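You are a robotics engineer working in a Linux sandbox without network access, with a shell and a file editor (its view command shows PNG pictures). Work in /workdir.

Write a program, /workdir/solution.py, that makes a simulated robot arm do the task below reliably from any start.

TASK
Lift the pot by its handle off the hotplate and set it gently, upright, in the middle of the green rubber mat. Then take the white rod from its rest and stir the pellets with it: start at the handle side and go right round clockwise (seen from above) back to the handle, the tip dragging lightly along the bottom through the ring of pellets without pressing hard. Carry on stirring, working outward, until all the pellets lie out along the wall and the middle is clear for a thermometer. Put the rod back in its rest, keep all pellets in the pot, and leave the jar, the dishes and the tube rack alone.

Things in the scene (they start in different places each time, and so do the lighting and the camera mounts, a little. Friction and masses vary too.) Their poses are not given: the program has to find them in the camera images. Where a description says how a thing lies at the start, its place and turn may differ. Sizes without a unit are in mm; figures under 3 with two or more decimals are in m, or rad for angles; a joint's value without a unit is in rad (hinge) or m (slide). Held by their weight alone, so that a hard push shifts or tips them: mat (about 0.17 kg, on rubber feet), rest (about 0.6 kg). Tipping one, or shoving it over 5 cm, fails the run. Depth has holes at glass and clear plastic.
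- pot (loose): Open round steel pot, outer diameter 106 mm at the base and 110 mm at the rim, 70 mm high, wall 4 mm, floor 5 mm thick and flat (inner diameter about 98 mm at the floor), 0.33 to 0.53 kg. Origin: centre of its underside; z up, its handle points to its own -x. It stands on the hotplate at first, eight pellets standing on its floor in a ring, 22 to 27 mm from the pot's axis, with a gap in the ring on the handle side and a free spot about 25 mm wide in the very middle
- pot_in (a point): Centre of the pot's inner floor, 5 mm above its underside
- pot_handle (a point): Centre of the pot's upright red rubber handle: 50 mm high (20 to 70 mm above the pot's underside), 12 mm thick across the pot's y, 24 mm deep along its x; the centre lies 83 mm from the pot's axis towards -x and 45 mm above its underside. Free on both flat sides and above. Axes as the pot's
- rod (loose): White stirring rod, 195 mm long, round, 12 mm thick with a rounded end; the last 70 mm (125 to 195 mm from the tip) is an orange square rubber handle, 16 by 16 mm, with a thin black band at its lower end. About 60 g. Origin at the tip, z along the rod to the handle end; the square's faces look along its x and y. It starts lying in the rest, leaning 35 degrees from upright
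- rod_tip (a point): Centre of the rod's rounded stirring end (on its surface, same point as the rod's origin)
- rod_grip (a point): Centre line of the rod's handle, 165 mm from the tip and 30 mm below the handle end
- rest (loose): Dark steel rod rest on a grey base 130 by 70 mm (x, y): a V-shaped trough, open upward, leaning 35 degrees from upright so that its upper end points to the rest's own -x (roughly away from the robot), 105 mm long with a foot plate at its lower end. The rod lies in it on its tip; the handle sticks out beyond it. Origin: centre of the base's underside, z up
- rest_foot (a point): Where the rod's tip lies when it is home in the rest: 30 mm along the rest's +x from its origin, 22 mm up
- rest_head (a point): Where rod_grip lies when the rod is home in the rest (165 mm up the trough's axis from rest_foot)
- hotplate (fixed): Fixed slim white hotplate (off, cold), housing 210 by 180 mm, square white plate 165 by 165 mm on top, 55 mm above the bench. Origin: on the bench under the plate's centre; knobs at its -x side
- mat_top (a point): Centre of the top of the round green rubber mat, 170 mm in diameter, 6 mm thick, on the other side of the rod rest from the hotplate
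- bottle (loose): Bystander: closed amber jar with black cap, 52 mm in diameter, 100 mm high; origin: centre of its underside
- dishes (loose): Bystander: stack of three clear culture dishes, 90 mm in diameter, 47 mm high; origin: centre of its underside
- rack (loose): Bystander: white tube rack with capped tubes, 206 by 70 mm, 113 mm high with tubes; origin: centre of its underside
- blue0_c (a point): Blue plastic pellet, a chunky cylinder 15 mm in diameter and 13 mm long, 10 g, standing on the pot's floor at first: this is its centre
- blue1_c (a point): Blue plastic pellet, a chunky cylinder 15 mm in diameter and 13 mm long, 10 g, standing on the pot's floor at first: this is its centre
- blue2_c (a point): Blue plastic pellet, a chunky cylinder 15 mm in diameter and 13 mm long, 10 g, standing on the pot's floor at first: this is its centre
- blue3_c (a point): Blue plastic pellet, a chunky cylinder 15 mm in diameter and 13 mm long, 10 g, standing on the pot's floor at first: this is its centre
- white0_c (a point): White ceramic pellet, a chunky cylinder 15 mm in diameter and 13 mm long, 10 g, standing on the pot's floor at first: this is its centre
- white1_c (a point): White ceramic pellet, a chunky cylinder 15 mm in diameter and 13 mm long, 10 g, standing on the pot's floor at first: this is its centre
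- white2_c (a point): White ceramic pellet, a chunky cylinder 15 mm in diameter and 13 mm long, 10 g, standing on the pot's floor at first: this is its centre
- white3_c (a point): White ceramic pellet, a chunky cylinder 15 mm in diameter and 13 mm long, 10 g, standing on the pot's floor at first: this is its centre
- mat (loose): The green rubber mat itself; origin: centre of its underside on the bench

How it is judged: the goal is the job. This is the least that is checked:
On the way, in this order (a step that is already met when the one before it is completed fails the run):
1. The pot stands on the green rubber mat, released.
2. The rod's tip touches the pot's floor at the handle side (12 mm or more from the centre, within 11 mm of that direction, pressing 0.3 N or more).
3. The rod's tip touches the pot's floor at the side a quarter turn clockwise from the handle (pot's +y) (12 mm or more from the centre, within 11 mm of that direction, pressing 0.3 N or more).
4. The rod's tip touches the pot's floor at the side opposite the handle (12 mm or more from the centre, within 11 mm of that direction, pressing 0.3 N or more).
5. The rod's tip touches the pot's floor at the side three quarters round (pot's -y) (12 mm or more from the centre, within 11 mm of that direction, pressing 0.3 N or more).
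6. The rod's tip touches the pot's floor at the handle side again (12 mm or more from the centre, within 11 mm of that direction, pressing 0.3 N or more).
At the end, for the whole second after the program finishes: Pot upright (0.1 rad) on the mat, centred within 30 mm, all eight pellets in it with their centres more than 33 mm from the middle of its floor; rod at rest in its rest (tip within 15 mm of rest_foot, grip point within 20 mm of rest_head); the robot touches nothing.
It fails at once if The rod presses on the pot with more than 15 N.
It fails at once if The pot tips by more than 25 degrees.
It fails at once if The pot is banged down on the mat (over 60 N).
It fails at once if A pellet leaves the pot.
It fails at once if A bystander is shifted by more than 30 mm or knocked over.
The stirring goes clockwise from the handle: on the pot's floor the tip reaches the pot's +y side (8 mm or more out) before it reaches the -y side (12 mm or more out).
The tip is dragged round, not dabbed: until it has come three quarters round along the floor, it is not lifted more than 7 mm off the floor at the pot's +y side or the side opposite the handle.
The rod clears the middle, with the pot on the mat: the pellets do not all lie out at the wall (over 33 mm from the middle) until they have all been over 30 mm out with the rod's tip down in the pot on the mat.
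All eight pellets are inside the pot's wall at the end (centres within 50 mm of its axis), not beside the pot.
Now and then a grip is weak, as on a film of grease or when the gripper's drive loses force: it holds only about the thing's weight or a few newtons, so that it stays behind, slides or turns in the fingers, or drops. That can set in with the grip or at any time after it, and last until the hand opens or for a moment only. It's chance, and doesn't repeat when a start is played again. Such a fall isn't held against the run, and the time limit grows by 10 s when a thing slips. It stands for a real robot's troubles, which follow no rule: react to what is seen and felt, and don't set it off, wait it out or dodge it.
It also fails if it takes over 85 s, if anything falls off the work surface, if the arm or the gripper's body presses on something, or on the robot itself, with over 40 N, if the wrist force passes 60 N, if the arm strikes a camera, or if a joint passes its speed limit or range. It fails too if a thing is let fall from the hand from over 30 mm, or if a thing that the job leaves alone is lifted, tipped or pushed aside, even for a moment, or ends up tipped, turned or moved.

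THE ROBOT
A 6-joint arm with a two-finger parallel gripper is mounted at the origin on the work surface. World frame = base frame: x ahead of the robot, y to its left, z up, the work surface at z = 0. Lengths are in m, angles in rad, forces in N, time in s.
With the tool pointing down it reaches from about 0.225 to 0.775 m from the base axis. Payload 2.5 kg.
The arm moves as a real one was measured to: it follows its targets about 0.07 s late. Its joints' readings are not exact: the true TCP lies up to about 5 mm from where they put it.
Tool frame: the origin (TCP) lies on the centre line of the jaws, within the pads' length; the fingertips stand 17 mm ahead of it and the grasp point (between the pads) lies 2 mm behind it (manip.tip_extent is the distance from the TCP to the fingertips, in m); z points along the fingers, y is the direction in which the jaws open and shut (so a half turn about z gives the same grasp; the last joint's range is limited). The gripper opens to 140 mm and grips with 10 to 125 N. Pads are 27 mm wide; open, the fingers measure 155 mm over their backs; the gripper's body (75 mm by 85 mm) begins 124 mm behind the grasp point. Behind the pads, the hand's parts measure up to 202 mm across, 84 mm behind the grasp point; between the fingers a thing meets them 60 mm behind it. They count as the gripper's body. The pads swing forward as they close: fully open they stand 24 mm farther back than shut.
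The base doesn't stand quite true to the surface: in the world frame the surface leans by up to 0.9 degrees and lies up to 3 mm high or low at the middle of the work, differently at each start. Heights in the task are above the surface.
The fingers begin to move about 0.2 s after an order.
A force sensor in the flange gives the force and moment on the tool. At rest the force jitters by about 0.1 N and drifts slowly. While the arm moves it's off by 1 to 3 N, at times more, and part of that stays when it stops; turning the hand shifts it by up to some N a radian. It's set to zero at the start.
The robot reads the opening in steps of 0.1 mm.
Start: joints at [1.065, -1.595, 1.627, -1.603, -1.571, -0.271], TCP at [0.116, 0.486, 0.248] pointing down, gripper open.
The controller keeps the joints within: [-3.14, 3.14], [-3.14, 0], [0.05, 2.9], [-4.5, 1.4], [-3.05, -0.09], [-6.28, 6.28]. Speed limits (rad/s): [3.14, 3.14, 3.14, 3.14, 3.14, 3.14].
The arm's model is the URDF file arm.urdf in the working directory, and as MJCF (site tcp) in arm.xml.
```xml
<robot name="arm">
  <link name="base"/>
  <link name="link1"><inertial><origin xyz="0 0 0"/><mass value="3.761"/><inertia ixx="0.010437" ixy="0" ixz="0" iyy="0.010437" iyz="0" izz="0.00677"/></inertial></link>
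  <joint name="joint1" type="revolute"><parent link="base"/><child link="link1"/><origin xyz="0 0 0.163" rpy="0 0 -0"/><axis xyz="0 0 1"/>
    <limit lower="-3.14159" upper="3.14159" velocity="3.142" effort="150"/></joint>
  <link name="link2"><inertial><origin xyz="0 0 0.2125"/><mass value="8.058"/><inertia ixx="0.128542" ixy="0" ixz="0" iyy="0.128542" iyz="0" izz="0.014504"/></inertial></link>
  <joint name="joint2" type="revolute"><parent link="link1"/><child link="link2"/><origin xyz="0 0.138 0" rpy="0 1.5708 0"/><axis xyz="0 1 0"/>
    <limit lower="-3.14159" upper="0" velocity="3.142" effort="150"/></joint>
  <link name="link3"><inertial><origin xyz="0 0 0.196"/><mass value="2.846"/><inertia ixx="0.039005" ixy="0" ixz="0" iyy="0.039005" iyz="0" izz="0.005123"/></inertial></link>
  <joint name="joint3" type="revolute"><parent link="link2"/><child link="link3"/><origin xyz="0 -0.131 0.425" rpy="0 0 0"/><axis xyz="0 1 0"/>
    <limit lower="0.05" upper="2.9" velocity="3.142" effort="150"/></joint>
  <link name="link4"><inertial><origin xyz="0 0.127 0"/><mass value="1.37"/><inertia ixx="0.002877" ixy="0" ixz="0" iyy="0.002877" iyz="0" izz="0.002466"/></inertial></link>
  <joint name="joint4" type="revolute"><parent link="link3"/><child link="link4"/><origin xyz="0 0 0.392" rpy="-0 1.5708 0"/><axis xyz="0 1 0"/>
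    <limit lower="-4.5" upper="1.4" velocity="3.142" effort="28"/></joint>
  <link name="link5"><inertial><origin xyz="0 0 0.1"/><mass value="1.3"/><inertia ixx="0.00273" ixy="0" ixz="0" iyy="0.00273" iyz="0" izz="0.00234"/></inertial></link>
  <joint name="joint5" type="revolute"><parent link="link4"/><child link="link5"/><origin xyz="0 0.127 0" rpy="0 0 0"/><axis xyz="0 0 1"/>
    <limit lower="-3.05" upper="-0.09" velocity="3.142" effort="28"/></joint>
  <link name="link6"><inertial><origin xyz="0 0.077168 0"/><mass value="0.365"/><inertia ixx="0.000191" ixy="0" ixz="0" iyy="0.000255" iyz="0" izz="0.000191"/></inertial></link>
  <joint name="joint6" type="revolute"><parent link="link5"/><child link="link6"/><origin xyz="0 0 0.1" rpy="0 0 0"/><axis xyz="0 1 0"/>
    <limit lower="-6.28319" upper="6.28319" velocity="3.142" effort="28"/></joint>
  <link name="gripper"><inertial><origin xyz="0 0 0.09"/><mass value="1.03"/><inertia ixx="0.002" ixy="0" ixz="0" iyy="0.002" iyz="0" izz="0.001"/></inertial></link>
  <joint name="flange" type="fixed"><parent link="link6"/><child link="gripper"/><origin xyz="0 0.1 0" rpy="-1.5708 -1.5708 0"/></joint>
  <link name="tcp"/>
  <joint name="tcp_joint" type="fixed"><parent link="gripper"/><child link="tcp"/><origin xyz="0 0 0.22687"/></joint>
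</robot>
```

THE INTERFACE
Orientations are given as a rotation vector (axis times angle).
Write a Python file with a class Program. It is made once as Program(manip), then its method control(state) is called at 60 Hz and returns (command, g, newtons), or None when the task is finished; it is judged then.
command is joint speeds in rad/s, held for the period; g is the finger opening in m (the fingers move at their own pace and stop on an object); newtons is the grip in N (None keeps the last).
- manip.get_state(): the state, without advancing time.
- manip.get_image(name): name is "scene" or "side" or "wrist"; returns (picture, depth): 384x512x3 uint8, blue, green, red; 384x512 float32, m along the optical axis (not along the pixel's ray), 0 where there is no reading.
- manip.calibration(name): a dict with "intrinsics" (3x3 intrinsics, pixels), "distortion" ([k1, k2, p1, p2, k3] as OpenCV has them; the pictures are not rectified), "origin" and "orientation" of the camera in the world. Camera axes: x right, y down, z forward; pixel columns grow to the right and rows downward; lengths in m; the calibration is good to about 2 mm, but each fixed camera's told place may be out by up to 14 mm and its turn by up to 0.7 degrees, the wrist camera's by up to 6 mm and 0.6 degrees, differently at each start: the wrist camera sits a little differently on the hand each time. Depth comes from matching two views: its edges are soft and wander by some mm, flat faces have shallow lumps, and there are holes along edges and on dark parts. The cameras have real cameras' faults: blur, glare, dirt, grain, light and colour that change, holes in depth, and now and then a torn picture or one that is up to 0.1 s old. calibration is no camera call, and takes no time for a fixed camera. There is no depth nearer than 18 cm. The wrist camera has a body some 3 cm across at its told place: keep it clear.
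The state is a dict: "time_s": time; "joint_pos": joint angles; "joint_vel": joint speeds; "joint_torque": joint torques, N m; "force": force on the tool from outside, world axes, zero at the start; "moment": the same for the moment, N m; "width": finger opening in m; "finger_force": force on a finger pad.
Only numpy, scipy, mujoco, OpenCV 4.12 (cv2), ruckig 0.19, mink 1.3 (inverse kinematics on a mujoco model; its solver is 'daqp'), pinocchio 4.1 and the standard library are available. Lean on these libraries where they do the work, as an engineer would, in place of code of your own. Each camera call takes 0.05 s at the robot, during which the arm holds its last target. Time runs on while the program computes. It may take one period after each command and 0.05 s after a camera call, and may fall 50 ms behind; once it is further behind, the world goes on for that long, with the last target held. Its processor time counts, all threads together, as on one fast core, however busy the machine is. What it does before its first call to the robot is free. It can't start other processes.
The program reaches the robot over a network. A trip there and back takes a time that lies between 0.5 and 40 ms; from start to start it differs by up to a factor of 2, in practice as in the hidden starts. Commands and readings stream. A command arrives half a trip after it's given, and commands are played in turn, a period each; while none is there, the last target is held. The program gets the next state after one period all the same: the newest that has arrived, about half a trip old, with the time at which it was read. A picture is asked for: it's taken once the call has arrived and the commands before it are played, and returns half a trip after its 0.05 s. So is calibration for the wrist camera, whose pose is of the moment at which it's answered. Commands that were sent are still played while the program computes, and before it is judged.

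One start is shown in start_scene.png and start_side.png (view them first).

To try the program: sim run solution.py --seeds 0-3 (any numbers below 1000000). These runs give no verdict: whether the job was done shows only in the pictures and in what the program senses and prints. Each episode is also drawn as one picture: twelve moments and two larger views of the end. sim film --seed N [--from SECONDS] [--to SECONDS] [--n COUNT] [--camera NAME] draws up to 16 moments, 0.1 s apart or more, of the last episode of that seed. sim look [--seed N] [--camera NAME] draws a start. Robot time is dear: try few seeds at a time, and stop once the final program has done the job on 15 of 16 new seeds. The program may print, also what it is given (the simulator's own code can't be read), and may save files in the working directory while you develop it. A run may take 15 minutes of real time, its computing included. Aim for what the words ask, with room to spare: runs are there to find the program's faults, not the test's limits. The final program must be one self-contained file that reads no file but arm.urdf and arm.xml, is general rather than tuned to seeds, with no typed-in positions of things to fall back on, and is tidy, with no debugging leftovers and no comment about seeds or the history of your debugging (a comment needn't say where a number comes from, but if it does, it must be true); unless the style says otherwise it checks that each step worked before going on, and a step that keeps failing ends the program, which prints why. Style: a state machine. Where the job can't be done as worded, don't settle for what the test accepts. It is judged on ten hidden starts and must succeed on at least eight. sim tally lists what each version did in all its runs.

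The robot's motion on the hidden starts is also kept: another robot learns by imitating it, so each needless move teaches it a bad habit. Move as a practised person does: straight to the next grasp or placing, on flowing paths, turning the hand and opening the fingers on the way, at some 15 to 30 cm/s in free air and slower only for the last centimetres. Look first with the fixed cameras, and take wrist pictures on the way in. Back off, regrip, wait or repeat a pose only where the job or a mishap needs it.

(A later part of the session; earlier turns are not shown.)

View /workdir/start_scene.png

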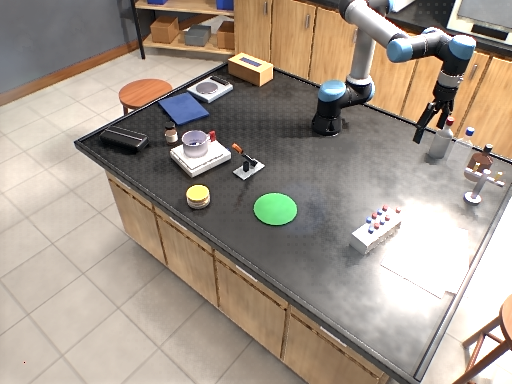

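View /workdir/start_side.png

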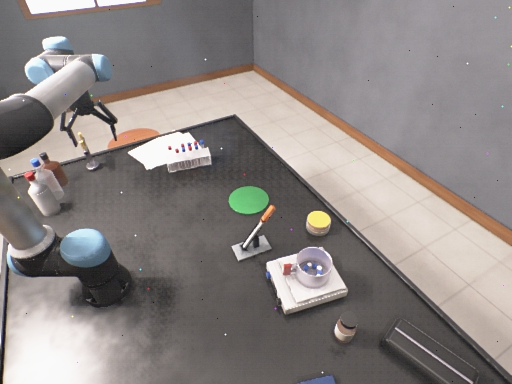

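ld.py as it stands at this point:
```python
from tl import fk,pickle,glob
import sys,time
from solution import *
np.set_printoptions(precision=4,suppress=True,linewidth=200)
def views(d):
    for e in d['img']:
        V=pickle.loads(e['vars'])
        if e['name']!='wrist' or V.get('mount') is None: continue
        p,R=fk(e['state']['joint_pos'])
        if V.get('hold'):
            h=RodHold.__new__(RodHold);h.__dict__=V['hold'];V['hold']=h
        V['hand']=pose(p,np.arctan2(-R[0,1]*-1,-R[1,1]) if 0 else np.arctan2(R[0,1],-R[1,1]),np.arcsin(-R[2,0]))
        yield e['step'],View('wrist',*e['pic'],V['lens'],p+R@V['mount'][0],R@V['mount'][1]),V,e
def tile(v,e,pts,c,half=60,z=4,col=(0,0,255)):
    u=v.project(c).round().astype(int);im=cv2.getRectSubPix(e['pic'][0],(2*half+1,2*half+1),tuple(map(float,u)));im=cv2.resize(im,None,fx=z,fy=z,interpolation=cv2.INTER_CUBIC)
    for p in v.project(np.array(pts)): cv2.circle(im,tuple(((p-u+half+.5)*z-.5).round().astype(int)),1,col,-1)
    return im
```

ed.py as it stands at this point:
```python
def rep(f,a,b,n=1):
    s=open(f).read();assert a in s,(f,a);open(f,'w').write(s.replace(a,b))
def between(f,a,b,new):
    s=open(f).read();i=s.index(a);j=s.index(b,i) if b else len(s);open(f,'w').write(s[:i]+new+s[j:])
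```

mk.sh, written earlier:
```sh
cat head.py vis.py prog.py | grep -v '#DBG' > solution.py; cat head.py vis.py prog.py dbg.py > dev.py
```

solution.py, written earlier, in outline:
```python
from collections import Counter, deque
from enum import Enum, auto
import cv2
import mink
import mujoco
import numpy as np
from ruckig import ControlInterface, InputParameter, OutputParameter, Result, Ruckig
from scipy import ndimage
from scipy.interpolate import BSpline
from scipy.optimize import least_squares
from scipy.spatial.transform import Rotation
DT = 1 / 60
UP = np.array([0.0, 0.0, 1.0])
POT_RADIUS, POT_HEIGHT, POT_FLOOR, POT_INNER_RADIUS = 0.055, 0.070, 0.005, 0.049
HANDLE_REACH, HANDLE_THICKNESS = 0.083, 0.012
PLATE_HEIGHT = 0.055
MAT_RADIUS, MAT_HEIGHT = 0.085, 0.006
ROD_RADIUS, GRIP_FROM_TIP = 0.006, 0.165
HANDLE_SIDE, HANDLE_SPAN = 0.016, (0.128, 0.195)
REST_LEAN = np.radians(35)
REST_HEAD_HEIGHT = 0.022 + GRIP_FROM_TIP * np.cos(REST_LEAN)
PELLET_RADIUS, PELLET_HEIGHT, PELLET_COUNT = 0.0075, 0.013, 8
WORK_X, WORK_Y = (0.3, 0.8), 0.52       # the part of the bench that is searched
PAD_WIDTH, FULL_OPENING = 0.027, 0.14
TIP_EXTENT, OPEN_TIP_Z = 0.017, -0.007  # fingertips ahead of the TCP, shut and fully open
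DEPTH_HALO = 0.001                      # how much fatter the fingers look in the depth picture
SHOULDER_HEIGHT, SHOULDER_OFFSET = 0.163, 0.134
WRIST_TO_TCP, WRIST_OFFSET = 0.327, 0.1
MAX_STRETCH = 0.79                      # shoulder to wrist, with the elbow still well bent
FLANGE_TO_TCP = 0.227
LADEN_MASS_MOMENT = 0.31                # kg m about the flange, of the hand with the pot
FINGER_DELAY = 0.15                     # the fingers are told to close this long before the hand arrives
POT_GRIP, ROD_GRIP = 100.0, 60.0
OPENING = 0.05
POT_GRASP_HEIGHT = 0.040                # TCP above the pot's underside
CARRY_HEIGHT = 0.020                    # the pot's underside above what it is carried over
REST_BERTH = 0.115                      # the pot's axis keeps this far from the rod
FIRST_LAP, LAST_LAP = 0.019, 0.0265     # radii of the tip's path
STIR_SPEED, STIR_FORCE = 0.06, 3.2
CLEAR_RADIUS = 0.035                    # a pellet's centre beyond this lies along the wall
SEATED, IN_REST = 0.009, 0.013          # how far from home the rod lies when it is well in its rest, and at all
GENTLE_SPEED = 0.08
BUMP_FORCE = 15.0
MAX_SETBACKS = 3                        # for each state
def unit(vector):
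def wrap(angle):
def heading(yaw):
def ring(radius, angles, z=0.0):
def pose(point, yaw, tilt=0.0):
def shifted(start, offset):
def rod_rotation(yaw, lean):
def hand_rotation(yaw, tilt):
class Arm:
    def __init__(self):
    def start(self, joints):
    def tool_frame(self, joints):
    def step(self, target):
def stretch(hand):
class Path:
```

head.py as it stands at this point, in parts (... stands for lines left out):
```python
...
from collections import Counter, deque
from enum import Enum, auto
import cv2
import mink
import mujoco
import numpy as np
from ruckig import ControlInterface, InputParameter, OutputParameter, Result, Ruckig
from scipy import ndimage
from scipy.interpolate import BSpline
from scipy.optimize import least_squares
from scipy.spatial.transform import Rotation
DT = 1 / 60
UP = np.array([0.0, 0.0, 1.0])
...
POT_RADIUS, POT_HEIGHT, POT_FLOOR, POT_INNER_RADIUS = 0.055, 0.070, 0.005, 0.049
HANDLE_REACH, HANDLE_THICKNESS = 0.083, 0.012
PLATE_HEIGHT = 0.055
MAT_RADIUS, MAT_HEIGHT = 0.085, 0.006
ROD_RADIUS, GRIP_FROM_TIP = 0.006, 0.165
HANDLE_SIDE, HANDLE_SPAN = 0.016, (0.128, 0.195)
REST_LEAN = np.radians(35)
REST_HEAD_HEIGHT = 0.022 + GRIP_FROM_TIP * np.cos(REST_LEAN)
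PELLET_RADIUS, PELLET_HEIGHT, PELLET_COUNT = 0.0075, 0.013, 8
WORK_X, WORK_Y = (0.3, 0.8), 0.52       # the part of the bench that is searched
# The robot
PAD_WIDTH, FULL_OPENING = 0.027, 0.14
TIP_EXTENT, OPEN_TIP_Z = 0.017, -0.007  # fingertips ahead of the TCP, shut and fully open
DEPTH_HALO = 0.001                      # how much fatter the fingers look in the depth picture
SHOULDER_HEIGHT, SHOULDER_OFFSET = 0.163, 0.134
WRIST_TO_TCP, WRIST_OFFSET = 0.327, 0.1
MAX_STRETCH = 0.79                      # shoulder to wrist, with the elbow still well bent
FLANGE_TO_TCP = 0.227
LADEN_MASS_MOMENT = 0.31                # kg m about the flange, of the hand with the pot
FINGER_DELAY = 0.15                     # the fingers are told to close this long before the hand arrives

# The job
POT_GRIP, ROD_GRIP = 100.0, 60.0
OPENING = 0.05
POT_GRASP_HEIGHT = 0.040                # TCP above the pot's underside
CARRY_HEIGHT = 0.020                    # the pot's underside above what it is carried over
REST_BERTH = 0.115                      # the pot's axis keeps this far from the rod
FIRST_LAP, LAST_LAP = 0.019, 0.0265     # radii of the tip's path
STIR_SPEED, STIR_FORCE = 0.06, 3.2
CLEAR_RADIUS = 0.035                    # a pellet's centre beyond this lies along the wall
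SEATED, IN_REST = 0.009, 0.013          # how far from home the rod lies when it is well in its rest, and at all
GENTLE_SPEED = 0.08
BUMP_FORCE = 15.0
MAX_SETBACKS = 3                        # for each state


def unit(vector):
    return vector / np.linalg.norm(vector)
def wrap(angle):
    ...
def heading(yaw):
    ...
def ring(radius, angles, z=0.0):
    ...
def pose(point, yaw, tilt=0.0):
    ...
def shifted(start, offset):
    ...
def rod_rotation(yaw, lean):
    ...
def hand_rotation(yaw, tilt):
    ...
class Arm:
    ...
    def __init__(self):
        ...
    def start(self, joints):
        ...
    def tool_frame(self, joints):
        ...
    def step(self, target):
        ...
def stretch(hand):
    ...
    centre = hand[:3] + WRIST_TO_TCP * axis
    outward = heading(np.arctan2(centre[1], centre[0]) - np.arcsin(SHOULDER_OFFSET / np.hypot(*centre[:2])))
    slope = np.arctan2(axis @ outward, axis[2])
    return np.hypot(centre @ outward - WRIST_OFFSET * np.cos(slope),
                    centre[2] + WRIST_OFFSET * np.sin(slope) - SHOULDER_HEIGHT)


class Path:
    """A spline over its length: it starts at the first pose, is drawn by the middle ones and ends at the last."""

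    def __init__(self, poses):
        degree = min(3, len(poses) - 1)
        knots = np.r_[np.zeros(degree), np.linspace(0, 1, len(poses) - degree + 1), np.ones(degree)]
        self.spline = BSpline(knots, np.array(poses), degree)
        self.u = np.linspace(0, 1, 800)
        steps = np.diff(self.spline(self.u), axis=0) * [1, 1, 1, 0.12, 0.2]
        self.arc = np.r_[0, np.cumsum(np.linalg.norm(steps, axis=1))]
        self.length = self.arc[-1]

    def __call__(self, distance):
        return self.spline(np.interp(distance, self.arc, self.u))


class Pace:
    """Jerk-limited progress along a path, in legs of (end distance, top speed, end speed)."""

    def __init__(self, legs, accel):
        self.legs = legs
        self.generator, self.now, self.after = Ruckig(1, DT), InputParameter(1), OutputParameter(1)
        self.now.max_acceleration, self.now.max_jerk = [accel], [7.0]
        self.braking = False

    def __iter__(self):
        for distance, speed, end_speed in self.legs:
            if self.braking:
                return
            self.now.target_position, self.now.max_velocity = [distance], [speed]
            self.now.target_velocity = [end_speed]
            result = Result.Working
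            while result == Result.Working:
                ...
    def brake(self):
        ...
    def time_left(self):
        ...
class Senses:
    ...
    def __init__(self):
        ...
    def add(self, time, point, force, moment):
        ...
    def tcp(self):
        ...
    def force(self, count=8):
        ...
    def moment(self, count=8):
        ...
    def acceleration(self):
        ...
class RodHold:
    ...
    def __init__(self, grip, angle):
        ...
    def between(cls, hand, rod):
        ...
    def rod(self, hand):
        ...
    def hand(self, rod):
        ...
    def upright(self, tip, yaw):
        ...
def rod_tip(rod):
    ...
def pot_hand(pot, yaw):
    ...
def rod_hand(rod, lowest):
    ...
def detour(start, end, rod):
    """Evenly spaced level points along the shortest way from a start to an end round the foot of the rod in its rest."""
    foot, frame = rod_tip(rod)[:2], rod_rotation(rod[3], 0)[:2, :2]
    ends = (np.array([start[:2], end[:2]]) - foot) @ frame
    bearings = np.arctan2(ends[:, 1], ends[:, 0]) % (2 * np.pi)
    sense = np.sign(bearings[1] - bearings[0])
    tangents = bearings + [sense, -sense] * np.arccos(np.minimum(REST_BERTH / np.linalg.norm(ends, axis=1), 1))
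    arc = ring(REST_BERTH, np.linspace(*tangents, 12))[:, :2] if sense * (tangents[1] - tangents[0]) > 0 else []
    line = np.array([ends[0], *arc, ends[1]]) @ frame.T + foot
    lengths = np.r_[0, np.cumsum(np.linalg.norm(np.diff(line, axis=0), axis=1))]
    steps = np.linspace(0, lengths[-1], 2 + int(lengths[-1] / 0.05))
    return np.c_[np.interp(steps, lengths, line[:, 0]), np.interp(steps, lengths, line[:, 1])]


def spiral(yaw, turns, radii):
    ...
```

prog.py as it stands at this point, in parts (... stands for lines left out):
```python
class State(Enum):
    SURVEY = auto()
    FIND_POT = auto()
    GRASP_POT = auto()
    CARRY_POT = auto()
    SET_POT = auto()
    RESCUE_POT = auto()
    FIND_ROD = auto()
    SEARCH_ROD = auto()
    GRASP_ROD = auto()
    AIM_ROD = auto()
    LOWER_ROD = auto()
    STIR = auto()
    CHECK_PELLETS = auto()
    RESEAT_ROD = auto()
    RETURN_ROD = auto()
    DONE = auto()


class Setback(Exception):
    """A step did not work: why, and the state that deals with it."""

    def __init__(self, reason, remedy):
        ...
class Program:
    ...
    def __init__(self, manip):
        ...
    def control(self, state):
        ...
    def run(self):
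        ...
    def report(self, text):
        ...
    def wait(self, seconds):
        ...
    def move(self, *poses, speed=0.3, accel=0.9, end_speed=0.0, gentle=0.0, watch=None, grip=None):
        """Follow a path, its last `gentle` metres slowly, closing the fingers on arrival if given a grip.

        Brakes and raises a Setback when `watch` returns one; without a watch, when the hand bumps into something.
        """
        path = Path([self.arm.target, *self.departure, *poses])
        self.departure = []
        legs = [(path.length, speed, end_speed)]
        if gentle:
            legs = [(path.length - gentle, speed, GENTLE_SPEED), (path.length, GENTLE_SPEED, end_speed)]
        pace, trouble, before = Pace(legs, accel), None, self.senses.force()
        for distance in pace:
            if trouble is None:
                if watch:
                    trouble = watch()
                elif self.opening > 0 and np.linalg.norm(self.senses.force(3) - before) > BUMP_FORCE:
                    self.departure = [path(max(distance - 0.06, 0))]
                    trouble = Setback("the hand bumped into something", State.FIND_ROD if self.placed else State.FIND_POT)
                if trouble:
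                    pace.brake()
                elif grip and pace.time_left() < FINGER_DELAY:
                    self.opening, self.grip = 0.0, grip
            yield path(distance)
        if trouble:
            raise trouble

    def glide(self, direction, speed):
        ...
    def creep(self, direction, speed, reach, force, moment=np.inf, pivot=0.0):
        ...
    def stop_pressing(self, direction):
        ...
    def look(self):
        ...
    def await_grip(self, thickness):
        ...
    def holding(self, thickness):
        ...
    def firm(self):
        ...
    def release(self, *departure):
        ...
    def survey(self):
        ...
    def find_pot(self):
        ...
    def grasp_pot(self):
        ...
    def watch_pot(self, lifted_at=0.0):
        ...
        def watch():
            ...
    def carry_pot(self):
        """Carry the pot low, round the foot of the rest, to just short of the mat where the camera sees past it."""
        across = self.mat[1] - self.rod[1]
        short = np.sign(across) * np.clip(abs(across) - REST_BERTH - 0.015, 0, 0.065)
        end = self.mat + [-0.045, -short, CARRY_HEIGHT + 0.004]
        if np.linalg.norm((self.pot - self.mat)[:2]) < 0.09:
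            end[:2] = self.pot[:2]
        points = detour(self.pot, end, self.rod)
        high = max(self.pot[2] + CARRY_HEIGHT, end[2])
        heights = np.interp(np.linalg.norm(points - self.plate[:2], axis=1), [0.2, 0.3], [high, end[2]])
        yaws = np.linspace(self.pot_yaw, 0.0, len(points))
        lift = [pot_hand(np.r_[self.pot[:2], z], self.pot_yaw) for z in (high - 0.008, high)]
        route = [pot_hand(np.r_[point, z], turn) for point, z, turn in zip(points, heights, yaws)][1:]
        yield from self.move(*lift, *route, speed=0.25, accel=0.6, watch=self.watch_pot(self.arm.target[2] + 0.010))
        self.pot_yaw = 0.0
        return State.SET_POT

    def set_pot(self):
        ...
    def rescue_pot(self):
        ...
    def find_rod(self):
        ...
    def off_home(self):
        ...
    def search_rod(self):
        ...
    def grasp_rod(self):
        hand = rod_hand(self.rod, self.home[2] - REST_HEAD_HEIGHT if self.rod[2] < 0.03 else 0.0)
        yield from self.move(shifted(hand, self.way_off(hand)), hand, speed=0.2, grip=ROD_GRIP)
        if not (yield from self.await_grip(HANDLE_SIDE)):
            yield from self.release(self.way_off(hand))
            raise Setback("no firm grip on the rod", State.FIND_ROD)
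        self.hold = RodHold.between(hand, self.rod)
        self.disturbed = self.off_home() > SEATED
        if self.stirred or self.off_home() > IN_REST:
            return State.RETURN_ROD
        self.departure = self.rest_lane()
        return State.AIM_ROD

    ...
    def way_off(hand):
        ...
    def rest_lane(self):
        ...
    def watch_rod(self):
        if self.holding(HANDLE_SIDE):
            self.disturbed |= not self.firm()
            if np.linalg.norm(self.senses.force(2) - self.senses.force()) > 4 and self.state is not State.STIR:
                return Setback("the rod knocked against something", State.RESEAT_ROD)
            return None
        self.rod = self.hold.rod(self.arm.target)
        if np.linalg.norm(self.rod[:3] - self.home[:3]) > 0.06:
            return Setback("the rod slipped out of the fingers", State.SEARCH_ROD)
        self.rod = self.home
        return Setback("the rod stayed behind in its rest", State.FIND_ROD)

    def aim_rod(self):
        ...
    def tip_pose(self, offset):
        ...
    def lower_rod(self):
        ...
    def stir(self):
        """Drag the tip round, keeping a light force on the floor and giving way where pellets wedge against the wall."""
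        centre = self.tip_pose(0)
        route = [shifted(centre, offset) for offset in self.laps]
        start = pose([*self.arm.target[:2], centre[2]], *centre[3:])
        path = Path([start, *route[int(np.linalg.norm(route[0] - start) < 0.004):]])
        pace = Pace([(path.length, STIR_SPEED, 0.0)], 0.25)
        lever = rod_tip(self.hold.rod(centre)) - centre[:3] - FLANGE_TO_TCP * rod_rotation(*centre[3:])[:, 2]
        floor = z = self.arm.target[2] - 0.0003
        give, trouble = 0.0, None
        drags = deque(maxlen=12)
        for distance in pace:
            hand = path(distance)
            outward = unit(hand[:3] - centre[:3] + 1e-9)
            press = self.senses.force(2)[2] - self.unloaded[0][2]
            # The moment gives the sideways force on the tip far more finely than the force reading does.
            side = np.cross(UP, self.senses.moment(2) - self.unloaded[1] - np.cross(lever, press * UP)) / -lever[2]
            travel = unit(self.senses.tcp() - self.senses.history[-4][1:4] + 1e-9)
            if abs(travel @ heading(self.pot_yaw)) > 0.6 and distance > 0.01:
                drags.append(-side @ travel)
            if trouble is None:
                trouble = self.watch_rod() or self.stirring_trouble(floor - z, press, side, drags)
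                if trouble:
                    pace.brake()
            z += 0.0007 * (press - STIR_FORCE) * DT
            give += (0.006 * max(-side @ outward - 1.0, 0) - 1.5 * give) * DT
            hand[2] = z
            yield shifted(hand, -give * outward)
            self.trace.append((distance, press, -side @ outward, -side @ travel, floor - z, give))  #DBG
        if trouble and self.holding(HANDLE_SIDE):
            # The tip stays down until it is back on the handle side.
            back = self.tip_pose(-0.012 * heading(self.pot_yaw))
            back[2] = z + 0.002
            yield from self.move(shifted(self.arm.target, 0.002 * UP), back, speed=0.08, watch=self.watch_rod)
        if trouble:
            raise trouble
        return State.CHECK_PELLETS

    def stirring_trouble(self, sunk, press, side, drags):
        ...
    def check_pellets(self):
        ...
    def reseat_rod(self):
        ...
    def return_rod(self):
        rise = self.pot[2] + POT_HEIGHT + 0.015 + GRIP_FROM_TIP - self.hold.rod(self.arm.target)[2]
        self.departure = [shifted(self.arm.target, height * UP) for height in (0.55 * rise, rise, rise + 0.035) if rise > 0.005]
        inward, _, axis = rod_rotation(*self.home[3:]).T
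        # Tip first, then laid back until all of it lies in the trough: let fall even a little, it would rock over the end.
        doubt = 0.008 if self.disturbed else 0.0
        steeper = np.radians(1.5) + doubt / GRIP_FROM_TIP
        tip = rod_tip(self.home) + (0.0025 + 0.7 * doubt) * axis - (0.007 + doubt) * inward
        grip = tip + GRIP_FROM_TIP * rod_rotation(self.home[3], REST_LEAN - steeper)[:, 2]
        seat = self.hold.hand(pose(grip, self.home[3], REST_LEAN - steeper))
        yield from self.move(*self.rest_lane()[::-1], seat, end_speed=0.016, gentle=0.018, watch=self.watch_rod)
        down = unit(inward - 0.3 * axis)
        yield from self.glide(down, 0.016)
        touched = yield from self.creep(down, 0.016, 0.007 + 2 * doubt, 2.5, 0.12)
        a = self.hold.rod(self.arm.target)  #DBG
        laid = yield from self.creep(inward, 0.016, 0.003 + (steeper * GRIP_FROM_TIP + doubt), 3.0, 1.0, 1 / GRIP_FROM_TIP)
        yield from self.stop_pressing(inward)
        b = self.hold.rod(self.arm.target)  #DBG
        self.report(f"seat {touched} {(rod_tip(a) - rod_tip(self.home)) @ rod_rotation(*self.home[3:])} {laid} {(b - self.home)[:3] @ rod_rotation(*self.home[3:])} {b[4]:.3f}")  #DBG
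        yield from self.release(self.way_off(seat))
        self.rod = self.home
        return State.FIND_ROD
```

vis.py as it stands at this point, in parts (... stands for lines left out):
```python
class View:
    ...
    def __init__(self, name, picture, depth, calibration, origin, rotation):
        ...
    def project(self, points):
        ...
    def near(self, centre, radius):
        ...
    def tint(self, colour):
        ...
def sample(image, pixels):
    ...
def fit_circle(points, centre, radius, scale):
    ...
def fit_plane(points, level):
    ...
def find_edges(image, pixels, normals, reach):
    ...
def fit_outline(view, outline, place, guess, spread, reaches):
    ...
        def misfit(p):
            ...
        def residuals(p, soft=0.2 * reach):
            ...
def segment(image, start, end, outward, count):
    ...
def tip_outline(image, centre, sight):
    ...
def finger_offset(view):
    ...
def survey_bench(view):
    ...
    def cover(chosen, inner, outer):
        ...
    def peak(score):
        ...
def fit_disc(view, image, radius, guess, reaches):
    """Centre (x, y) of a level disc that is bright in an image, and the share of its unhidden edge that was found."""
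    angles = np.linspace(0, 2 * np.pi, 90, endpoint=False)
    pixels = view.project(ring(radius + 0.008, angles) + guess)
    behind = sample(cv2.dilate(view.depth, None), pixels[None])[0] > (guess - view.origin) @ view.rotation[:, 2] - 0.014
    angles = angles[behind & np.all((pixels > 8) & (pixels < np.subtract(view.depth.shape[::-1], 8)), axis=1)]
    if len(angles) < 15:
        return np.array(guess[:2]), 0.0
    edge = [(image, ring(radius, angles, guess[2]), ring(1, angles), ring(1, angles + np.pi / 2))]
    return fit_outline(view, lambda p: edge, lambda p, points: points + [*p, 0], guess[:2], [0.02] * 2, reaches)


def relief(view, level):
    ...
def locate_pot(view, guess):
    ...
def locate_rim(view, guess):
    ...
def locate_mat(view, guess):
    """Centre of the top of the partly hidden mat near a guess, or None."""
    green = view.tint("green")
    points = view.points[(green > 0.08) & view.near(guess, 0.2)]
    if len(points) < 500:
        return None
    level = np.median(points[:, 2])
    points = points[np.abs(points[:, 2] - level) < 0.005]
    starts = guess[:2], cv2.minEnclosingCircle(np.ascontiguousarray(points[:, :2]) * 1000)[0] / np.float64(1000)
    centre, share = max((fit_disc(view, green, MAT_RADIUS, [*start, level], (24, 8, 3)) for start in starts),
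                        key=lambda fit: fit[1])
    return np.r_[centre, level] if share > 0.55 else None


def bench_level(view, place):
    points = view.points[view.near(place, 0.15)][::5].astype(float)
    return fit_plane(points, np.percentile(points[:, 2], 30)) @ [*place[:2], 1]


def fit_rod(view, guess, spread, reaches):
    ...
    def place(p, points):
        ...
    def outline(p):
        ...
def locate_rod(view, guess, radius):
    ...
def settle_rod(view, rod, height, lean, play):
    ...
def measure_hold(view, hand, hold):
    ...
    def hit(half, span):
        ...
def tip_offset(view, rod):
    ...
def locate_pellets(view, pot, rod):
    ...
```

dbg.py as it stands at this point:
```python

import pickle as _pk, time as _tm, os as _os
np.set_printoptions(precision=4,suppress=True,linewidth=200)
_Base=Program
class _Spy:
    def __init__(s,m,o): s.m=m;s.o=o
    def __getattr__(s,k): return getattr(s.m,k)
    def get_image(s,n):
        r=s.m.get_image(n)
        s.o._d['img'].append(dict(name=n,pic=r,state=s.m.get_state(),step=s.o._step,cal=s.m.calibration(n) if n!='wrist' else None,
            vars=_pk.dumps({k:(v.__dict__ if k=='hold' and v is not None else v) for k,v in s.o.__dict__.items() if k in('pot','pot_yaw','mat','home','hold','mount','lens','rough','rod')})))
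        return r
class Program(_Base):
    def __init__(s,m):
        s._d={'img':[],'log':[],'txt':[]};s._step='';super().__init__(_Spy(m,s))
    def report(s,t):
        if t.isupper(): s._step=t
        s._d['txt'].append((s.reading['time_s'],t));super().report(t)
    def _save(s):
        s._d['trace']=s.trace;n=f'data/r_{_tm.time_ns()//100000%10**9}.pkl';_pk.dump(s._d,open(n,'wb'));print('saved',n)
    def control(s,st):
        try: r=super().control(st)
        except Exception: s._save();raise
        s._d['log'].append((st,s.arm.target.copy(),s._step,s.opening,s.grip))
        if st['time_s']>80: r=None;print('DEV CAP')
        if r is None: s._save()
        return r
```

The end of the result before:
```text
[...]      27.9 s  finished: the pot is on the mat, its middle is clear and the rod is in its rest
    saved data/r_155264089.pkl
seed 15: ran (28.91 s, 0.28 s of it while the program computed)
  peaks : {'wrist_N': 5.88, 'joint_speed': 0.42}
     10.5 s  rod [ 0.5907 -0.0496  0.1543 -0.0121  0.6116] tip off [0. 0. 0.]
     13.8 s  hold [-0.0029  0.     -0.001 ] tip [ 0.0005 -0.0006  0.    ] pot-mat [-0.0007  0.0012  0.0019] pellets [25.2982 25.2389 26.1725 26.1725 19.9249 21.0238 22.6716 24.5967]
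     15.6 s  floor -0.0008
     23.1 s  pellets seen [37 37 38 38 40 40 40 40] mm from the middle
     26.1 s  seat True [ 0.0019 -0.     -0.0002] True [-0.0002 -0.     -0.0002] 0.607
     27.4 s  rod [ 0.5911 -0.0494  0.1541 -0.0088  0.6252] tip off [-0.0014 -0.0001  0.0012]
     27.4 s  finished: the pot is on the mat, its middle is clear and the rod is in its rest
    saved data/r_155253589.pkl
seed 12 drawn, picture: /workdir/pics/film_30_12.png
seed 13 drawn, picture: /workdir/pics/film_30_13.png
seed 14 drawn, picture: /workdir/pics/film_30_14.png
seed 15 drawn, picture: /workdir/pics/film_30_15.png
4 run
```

```bash
cd /workdir; python pl.py data/r_155331330.pkl 23.4 26; cat > a13.py <<'E'
from ld import *
import solution
d=pickle.load(open(sys.argv[1],'rb'));T=[]
fo=solution.fit_outline
def spy(*a):
    r=fo(*a);print('  fit',r);return r
solution.fit_outline=spy
for step,v,V,e in views(d):
    if step=='SET_POT':
        print(locate_mat(v,V['mat']),V['mat']);im=e['pic'][0].copy()
        for u in v.project(ring(.085,np.linspace(0,6.28,60))+V['mat']): cv2.circle(im,tuple(u.round().astype(int)),1,(0,0,255),-1)
        T+=[im,cv2.cvtColor(np.clip(v.tint('green')*600+60,0,255).astype(np.uint8),cv2.COLOR_GRAY2BGR)]
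a=cv2.imread('m.png');cv2.imwrite('m.png',np.vstack([a[:850],cv2.resize(np.hstack(T[:2]),(1800,675))]))
E
python a13.py data/r_155331330.pkl
```

View /workdir/m.png

```text
  fit (array([0.5507, 0.2936]), np.float64(0.5))
  fit (array([0.4986, 0.297 ]), np.float64(0.30952380952380953))
None [0.5443 0.292  0.0092]
  fit (array([0.5506, 0.2936]), np.float64(0.5))
  fit (array([0.4893, 0.2996]), np.float64(0.5))
None [0.5443 0.292  0.0092]
```

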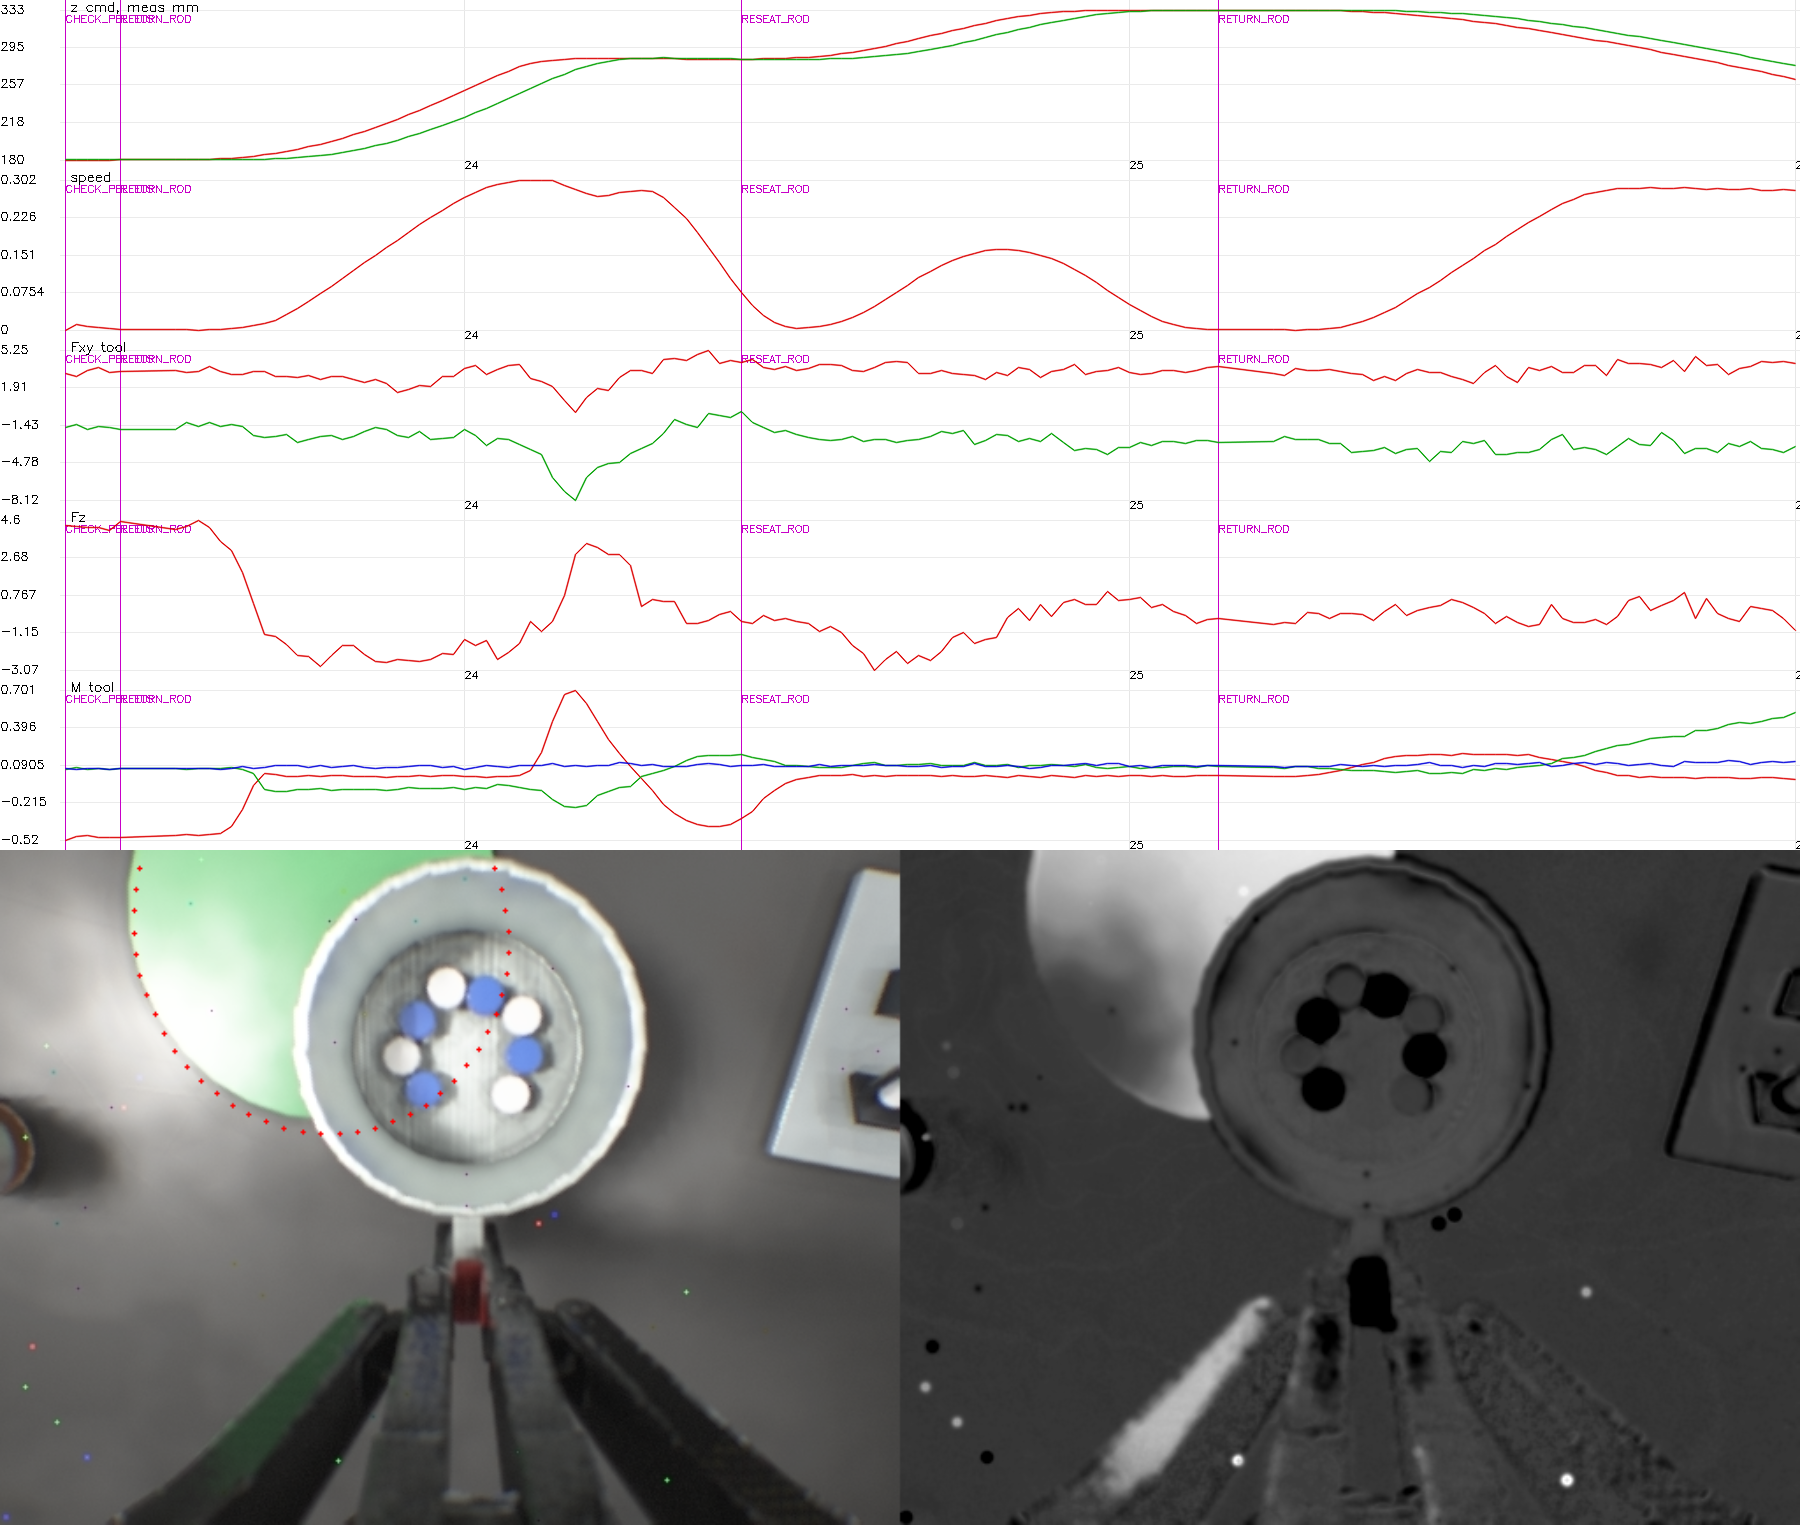

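```bash
cd /workdir; python - <<'E'
from ed import *
between('head.py','class Path','class Pace','''class Path:
    """A spline that starts at the first pose, is drawn by the middle ones and ends at the last.

    It is laid out over its length, with tight bends counted longer so that they are taken more slowly.
    """

    def __init__(self, poses, speed, accel):
        degree = min(3, len(poses) - 1)
        knots = np.r_[np.zeros(degree), np.linspace(0, 1, len(poses) - degree + 1), np.ones(degree)]
        self.spline = BSpline(knots, np.array(poses), degree)
        weights = [1, 1, 1, 0.12, 0.2]
        u = np.linspace(0, 1, 1000)
        arc = np.r_[0, np.cumsum(np.linalg.norm(np.diff(self.spline(u), axis=0) * weights, axis=1))]
        even, step = np.linspace(0, arc[-1] + 1e-6, 5 + int(arc[-1] / 0.001), retstep=True)
        self.u = np.interp(even, arc, u)
        bend = np.linalg.norm(np.gradient(np.gradient(self.spline(self.u) * weights, step, axis=0), step, axis=0), axis=1)
        reached = np.minimum(speed, np.sqrt(2 * accel * np.minimum(even, even[::-1])))
        slowing = np.maximum(reached * np.sqrt(bend / BEND_ACCEL), 1)
        slowing = ndimage.gaussian_filter1d(ndimage.maximum_filter1d(slowing, 15), 10)
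        self.arc = np.r_[0, np.cumsum(slowing[1:] * step)]
        self.length = self.arc[-1]

    def __call__(self, distance):
        return self.spline(np.interp(distance, self.arc, self.u))


''')
rep('head.py','GENTLE_SPEED = 0.08','GENTLE_SPEED, BEND_ACCEL = 0.08, 1.2')
rep('prog.py','*self.departure, *poses])','*self.departure, *poses], speed, accel)')
rep('prog.py','< 0.004):]])','< 0.004):]], STIR_SPEED, 0.25)')
between('prog.py','        self.departure = [shifted(self.arm.target, height','        inward, _','''        onward = unit((self.home - self.arm.target)[:3] * [1, 1, 0] + 1e-9)
        offsets = 0.5 * rise * UP, rise * UP, (rise + 0.045) * UP + 0.03 * onward
        self.departure = [shifted(self.arm.target, offset) for offset in offsets if rise > 0.005]
''')
rep('prog.py','self.senses.force()) > 4 and','self.senses.force()) > 5 and')
between('vis.py','    starts = guess[:2], cv2.min','def bench_level','''    for start in (guess[:2], np.array(cv2.minEnclosingCircle(points[:, :2] * 1000)[0]) / 1000):
        centre = fit_disc(view, green, MAT_RADIUS, [*start, level], (24, 8))[0]
        centre, share = fit_disc(view, view.bgr, MAT_RADIUS, [*centre, level], (4, 3))
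        if share > 0.6 and np.percentile(np.linalg.norm(points[:, :2] - centre, axis=1), 98) < MAT_RADIUS + 0.003:
            return np.r_[centre, level]
    return None


''')
E
sh mk.sh; cat > a14.py <<'E'
from ld import *
for f in sorted(glob.glob('data/r_*')+glob.glob('old/r_154*')):
    d=pickle.load(open(f,'rb'))
    for step,v,V,e in views(d):
        if step=='SET_POT':
            m=locate_mat(v,V['mat']);print(f,None if m is None else m-V['mat'],None if m is None else fit_disc(v,v.bgr,.085,m,(3,))[1])
            a=locate_mat(v,V['mat']+[.04,-.03,0]);print('     far start',None if a is None else a-m)
E
python a14.py
cat > audit.py <<'E'
# clearances and forces from logged runs (believed poses)
from ld import *
for f in sys.argv[1:]:
    d=pickle.load(open(f,'rb'));VV=[(s,V) for s,v,V,e in views(d)];V=VV[-1][1]
    if V.get('hold') is None: print(f,'no rod');continue
    home=V['home'];hold=V['hold'];pot=V['pot'];shaft=np.linspace(rod_tip(home),home[:3]+.03*rod_rotation(*home[3:])[:,2],30)
    rim=ring(.053,np.linspace(0,6.28,60),.07)+pot;c=dict(potrod=9,handrod=9,tiprim=9,minr=9,fing=9);P=[];T=[]
    for st,tg,step,op,g in d['log']:
        p,R=fk(st['joint_pos']);h=pose(p,np.arctan2(R[0,1],-R[1,1]),np.arcsin(-R[2,0]));P.append(p);T.append(st['time_s'])
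        if step in('CARRY_POT','SET_POT'):
            pc=p+.083*heading(h[3]);low=shaft[shaft[:,2]<p[2]+.04];c['potrod']=min(c['potrod'],np.linalg.norm(low[:,:2]-pc[:2],axis=1).min()-.055-.015);c['minr']=min(c['minr'],np.hypot(*p[:2]))
            c['handrod']=min(c['handrod'],np.linalg.norm(shaft[shaft[:,2]>p[2]+.05][:,:2]-p[:2],axis=1).min(initial=9)-.075)
        if step in('AIM_ROD','RETURN_ROD','LOWER_ROD') and st['width']<.02:
            r=hold.rod(h);S=np.linspace(rod_tip(r),r[:3],20);c['tiprim']=min(c['tiprim'],np.linalg.norm(S[:,None]-rim,axis=2).min()-.008)
        if step=='FIND_ROD' and st['time_s']<14: c['fing']=min(c['fing'],np.linalg.norm(shaft-(p+.017*R[:,2]),axis=1).min()-.045)
    tr=np.array(d['trace']);k=tr[:,0]>.01
    # obstacles beside the carry, from the side camera
    e=[e for e in d['img'] if e['name']=='side'][0];sv=View('side',*e['pic'],e['cal'],e['cal']['origin'],Rotation.from_rotvec(e['cal']['orientation']).as_matrix())
    print(f[5:],{a:round(b*1e3) for a,b in c.items()},'press %.1f-%.1f'%(tr[k,1].min(),tr[:,1].max()),'radial %.1f'%tr[:,2].max(),'drag %.2f/%.2f'%(np.convolve(tr[k,3],np.ones(12)/12,'valid').min(),np.median(tr[k,3])),'sunk %.1f give %.1f'%tuple(tr[:,4:].max(0)*1e3))
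E
python audit.py data/r_*
```

```text
data/r_155253589.pkl [-0.0059 -0.0182 -0.0067] 1.0
     far start [-0.  0.  0.]
data/r_155264089.pkl [ 0.009   0.0056 -0.0015] 0.7941176470588235
     far start [ 0.  0. -0.]
data/r_155264767.pkl [ 0.0042  0.0007 -0.0033] 0.7714285714285715
     far start [-0. -0.  0.]
data/r_155331330.pkl [0.0075 0.0006 0.0012] 0.6578947368421053
     far start [-0. -0.  0.]
data/r_155331330.pkl [0.0075 0.0006 0.0012] 0.6666666666666666
     far start [ 0.  0. -0.]
old/r_154164505.pkl [ 0.0036 -0.0056  0.0059] 0.6923076923076923
     far start None
old/r_154172778.pkl [ 0.0049 -0.0009  0.0011] 0.65
     far start [-0.  0.  0.]
old/r_154203543.pkl [-0.0017  0.0006 -0.0018] 0.8055555555555556
     far start [-0.  0.  0.]
old/r_154269725.pkl [ 0.0055 -0.0089  0.0071] 0.6666666666666666
     far start None
r_155253589.pkl {'potrod': 45, 'handrod': 157, 'tiprim': 17, 'minr': 299, 'fing': 34} press 1.1-5.4 radial 0.9 drag 0.89/1.41 sunk 0.5 give 0.0
r_155264089.pkl {'potrod': 46, 'handrod': 106, 'tiprim': 19, 'minr': 224, 'fing': 38} press 2.1-5.3 radial 0.7 drag 1.19/1.41 sunk 0.2 give 0.0
r_155264767.pkl {'potrod': 53, 'handrod': 176, 'tiprim': 19, 'minr': 276, 'fing': 44} press 1.5-5.1 radial 0.7 drag 0.73/1.08 sunk 0.2 give 0.0
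r_155331330.pkl {'potrod': 29, 'handrod': 153, 'tiprim': 19, 'minr': 289, 'fing': 25} press 1.8-4.9 radial 0.8 drag 0.80/1.16 sunk 0.6 give 0.0
```

```bash
cd /workdir; python - <<'E'
from ed import *
between('vis.py','    pixels = view.project(ring(radius + 0.008','    angles = angles[behind','''    around = ring(radius + 0.008, angles) + guess
    pixels = view.project(around)
    behind = sample(cv2.dilate(view.depth, None), pixels[None])[0] > (around - view.origin) @ view.rotation[:, 2] - 0.016
''')
rep('head.py','''    ends = (np.array([start[:2]''','''    berth = np.clip(np.linalg.norm(foot) - HANDLE_REACH - MIN_REACH, *REST_BERTH)
    ends = (np.array([start[:2]''')
rep('head.py','np.minimum(REST_BERTH /','np.minimum(berth /')
rep('head.py','ring(REST_BERTH,','ring(berth,')
rep('head.py',"REST_BERTH = 0.115                      # the pot's axis keeps this far from the rod","REST_BERTH = (0.098, 0.115)             # the pot's axis keeps this far from the rod: at least, and by preference")
rep('head.py','FLANGE_TO_TCP =','MIN_REACH = 0.235\nFLANGE_TO_TCP =')
rep('prog.py','- REST_BERTH - 0.015','- REST_BERTH[1] - 0.015')
rep('dbg.py',"        s._d['log'].append","""        if FAULT and r is not None:
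            step,delay,dur,w=FAULT
            if s._t0 is None and s._step==step: s._t0=st['time_s']
            if s._t0 is not None and 0<=st['time_s']-s._t0-delay<dur and not s._over:
                if s.opening>0: s._over=True
                else: r=(r[0],w,r[2])
        s._d['log'].append""")
rep('dbg.py',"s._step='';","s._step='';s._t0=None;s._over=False;")
rep('dbg.py',"_Base=Program","_Base=Program\nFAULT=None")
E
cat > inj.sh <<'E'
# usage: inj.sh name seed "fault"
sed "s/^FAULT=None/FAULT=$3/" dev.py > inj_$1.py; sim run inj_$1.py --seeds $2 > inj_$1.txt 2>&1; echo "== $1 $3"; grep -v 'printed:' inj_$1.txt | sed 's/(forces smoothed.*limit)//; s/pellets \[.*//' | awk '/^ +[0-9.]+ s  [A-Z_]+$/{printf "%s@%s ",$3,$1;next}{print}'
E
sh mk.sh; python a14.py | grep -v far; mv data/r_* old/
sh inj.sh a 16 "('AIM_ROD',0.8,0.3,0.03)"; sh inj.sh b 17 "('STIR',0.8,99,0.0159)"; sh inj.sh c 18 "('CARRY_POT',2.0,99,0.0119)"
```

```text
data/r_155253589.pkl [-0.0059 -0.0182 -0.0067] 1.0
data/r_155264089.pkl [ 0.009   0.0056 -0.0015] 1.0
data/r_155264767.pkl [ 0.0042  0.0008 -0.0033] 0.9629629629629629
data/r_155331330.pkl [0.0075 0.0006 0.0012] 0.9615384615384616
data/r_155331330.pkl [0.0075 0.0006 0.0012] 0.9615384615384616
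old/r_154164505.pkl [ 0.0036 -0.0056  0.0059] 0.9259259259259259
old/r_154172778.pkl [ 0.0049 -0.0009  0.0011] 0.9285714285714286
old/r_154203543.pkl [-0.0017  0.0006 -0.0018] 0.9642857142857143
old/r_154269725.pkl [ 0.0055 -0.009   0.0071] 0.96
== a ('AIM_ROD',0.8,0.3,0.03)
seed 16: ran (23.45 s, 0.6 s of it while the program computed)
  peaks : {'wrist_N': 6.73, 'joint_speed': 0.51}
SURVEY@0.0 FIND_POT@0.3 GRASP_POT@3.7 CARRY_POT@4.9 SET_POT@7.8 FIND_ROD@9.8      11.6 s  rod [ 0.611  -0.0062  0.1626 -0.1288  0.611 ] tip off [0. 0. 0.]
GRASP_ROD@11.6 AIM_ROD@13.2      14.5 s  setback: the rod slipped out of the fingers
SEARCH_ROD@14.5 FIND_ROD@15.3      16.7 s  setback: the rod is not seen where it should be
FIND_ROD@16.7      17.0 s  setback: the rod is not seen where it should be
SEARCH_ROD@17.0      18.3 s  setback: the dropped rod is not seen
SEARCH_ROD@18.3      19.5 s  setback: the dropped rod is not seen
SEARCH_ROD@19.5      20.6 s  setback: the dropped rod is not seen
SEARCH_ROD@20.6      22.0 s  giving up, SEARCH_ROD keeps failing: the dropped rod is not seen
    saved data/r_156402742.pkl
seed 16 drawn, picture: /workdir/pics/film_31_16.png
1 run
== b ('STIR',0.8,99,0.0159)
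seed 17: ran (66.09 s, 0.69 s of it while the program computed)
  peaks : {'wrist_N': 5.63, 'joint_speed': 0.4}
SURVEY@0.0 FIND_POT@0.3 GRASP_POT@2.5 CARRY_POT@3.6 SET_POT@6.7 FIND_ROD@8.8      10.6 s  rod [ 0.5349  0.0449  0.1594 -0.1965  0.6106] tip off [0. 0. 0.]
GRASP_ROD@10.6 AIM_ROD@12.1      13.7 s  hold [ 0.     0.    -0.001] tip [ 0.0004 -0.      0.    ] pot-mat [ 0.0008 -0.001   0.0008] 
LOWER_ROD@13.7      15.5 s  floor -0.0005
STIR@15.5      17.3 s  setback: the rod slides in the fingers
RESEAT_ROD@17.3 RETURN_ROD@18.2      22.4 s  seat True [0.0016 0.     0.0031] False [0.011  0.     0.0027] 0.677
FIND_ROD@22.7      23.8 s  rod [ 0.5348  0.0439  0.1591 -0.2239  0.6693] tip off [-0.0072  0.0033  0.0056]
GRASP_ROD@23.8 AIM_ROD@25.2      26.9 s  setback: the rod has slipped in the fingers
RETURN_ROD@26.9      30.8 s  seat True [0.0095 0.     0.0007] True [0.0034 0.     0.0003] 0.586
FIND_ROD@31.1      32.1 s  rod [ 0.5348  0.0437  0.1591 -0.2258  0.6685] tip off [-0.0071  0.0033  0.0054]
GRASP_ROD@32.1 AIM_ROD@33.6      35.2 s  setback: the rod has slipped in the fingers
RETURN_ROD@35.2      39.1 s  seat True [0.0098 0.     0.0007] True [0.0034 0.     0.0002] 0.585
FIND_ROD@39.4      40.4 s  rod [ 0.5348  0.0436  0.159  -0.2253  0.6695] tip off [-0.0071  0.0031  0.0055]
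GRASP_ROD@40.4 AIM_ROD@41.9      43.5 s  setback: the rod has slipped in the fingers
RETURN_ROD@43.5      46.7 s  seat True [0.0049 0.     0.0021] True [-0.0079  0.      0.0017] 0.541
FIND_ROD@47.0      47.9 s  rod [ 0.5361  0.0438  0.1592 -0.2087  0.6307] tip off [-0.0012  0.0006  0.0018]
GRASP_ROD@47.9 AIM_ROD@49.4      51.0 s  hold [ 0.     0.    -0.004] tip [ 0.0006 -0.0002  0.    ] pot-mat [ 0.0008 -0.0008  0.0008] 
LOWER_ROD@51.0      52.8 s  floor 0.0002
STIR@52.8 CHECK_PELLETS@60.2      60.3 s  pellets seen [37 39 39 39 39 40 40 41] mm from the middle
RETURN_ROD@60.3      63.3 s  seat True [-0.0004  0.      0.0005] True [0.0007 0.     0.0005] 0.625
FIND_ROD@63.5      64.5 s  rod [ 0.5361  0.0438  0.1592 -0.2077  0.6309] tip off [-0.0013  0.0005  0.0018]
     64.5 s  finished: the pot is on the mat, its middle is clear and the rod is in its rest
    saved data/r_157146395.pkl
seed 17 drawn, picture: /workdir/pics/film_32_17.png
1 run
== c ('CARRY_POT',2.0,99,0.0119)
seed 18: ran (61.86 s, 0.31 s of it while the program computed)
  peaks : {'wrist_N': 7.17, 'joint_speed': 0.42}
SURVEY@0.0 FIND_POT@0.2 GRASP_POT@3.5 CARRY_POT@4.8       7.2 s  setback: the pot is slipping in the fingers
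RESCUE_POT@7.2 FIND_POT@8.8 GRASP_POT@9.7 CARRY_POT@10.9 SET_POT@12.2 FIND_ROD@14.3      16.2 s  rod [0.6125 0.0503 0.156  0.1515 0.6096] tip off [0. 0. 0.]
GRASP_ROD@16.2 AIM_ROD@17.7      19.4 s  hold [0.0057 0.     0.0021] tip [0.0011 0.0006 0.    ] pot-mat [-0.0002  0.     -0.0002] 
LOWER_ROD@19.4      21.3 s  floor -0.0005
STIR@21.3 CHECK_PELLETS@28.7      28.8 s  pellets seen [ 8 15 31 40 40 42 42 42] mm from the middle
     28.8 s  setback: the middle is not clear
AIM_ROD@28.8      29.7 s  hold [0.0057 0.     0.0021] tip [0. 0. 0.] pot-mat [-0.0003 -0.0001 -0.0002] 
LOWER_ROD@29.7      31.6 s  floor -0.0005
STIR@31.6 CHECK_PELLETS@39.7      39.8 s  pellets seen [14 31 34 38 41 42 42 43] mm from the middle
     39.8 s  setback: the middle is not clear
AIM_ROD@39.8      40.7 s  hold [0.0057 0.     0.0021] tip [0. 0. 0.] pot-mat [-0.0003 -0.0001 -0.0002] 
LOWER_ROD@40.7      42.5 s  floor -0.0005
STIR@42.5 CHECK_PELLETS@49.9      50.0 s  pellets seen [14 32 34 38 40 41 41 42] mm from the middle
     50.0 s  setback: the middle is not clear
AIM_ROD@50.0      51.0 s  hold [0.0057 0.     0.0021] tip [0. 0. 0.] pot-mat [-0.0004 -0.0001 -0.0002] 
LOWER_ROD@51.0      52.8 s  floor -0.0005
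STIR@52.8 CHECK_PELLETS@60.3      60.3 s  pellets seen [14 32 34 38 38 41 41 42] mm from the middle
     60.3 s  giving up, CHECK_PELLETS keeps failing: the middle is not clear
    saved data/r_158001123.pkl
seed 18 drawn, picture: /workdir/pics/film_33_18.png
1 run
```

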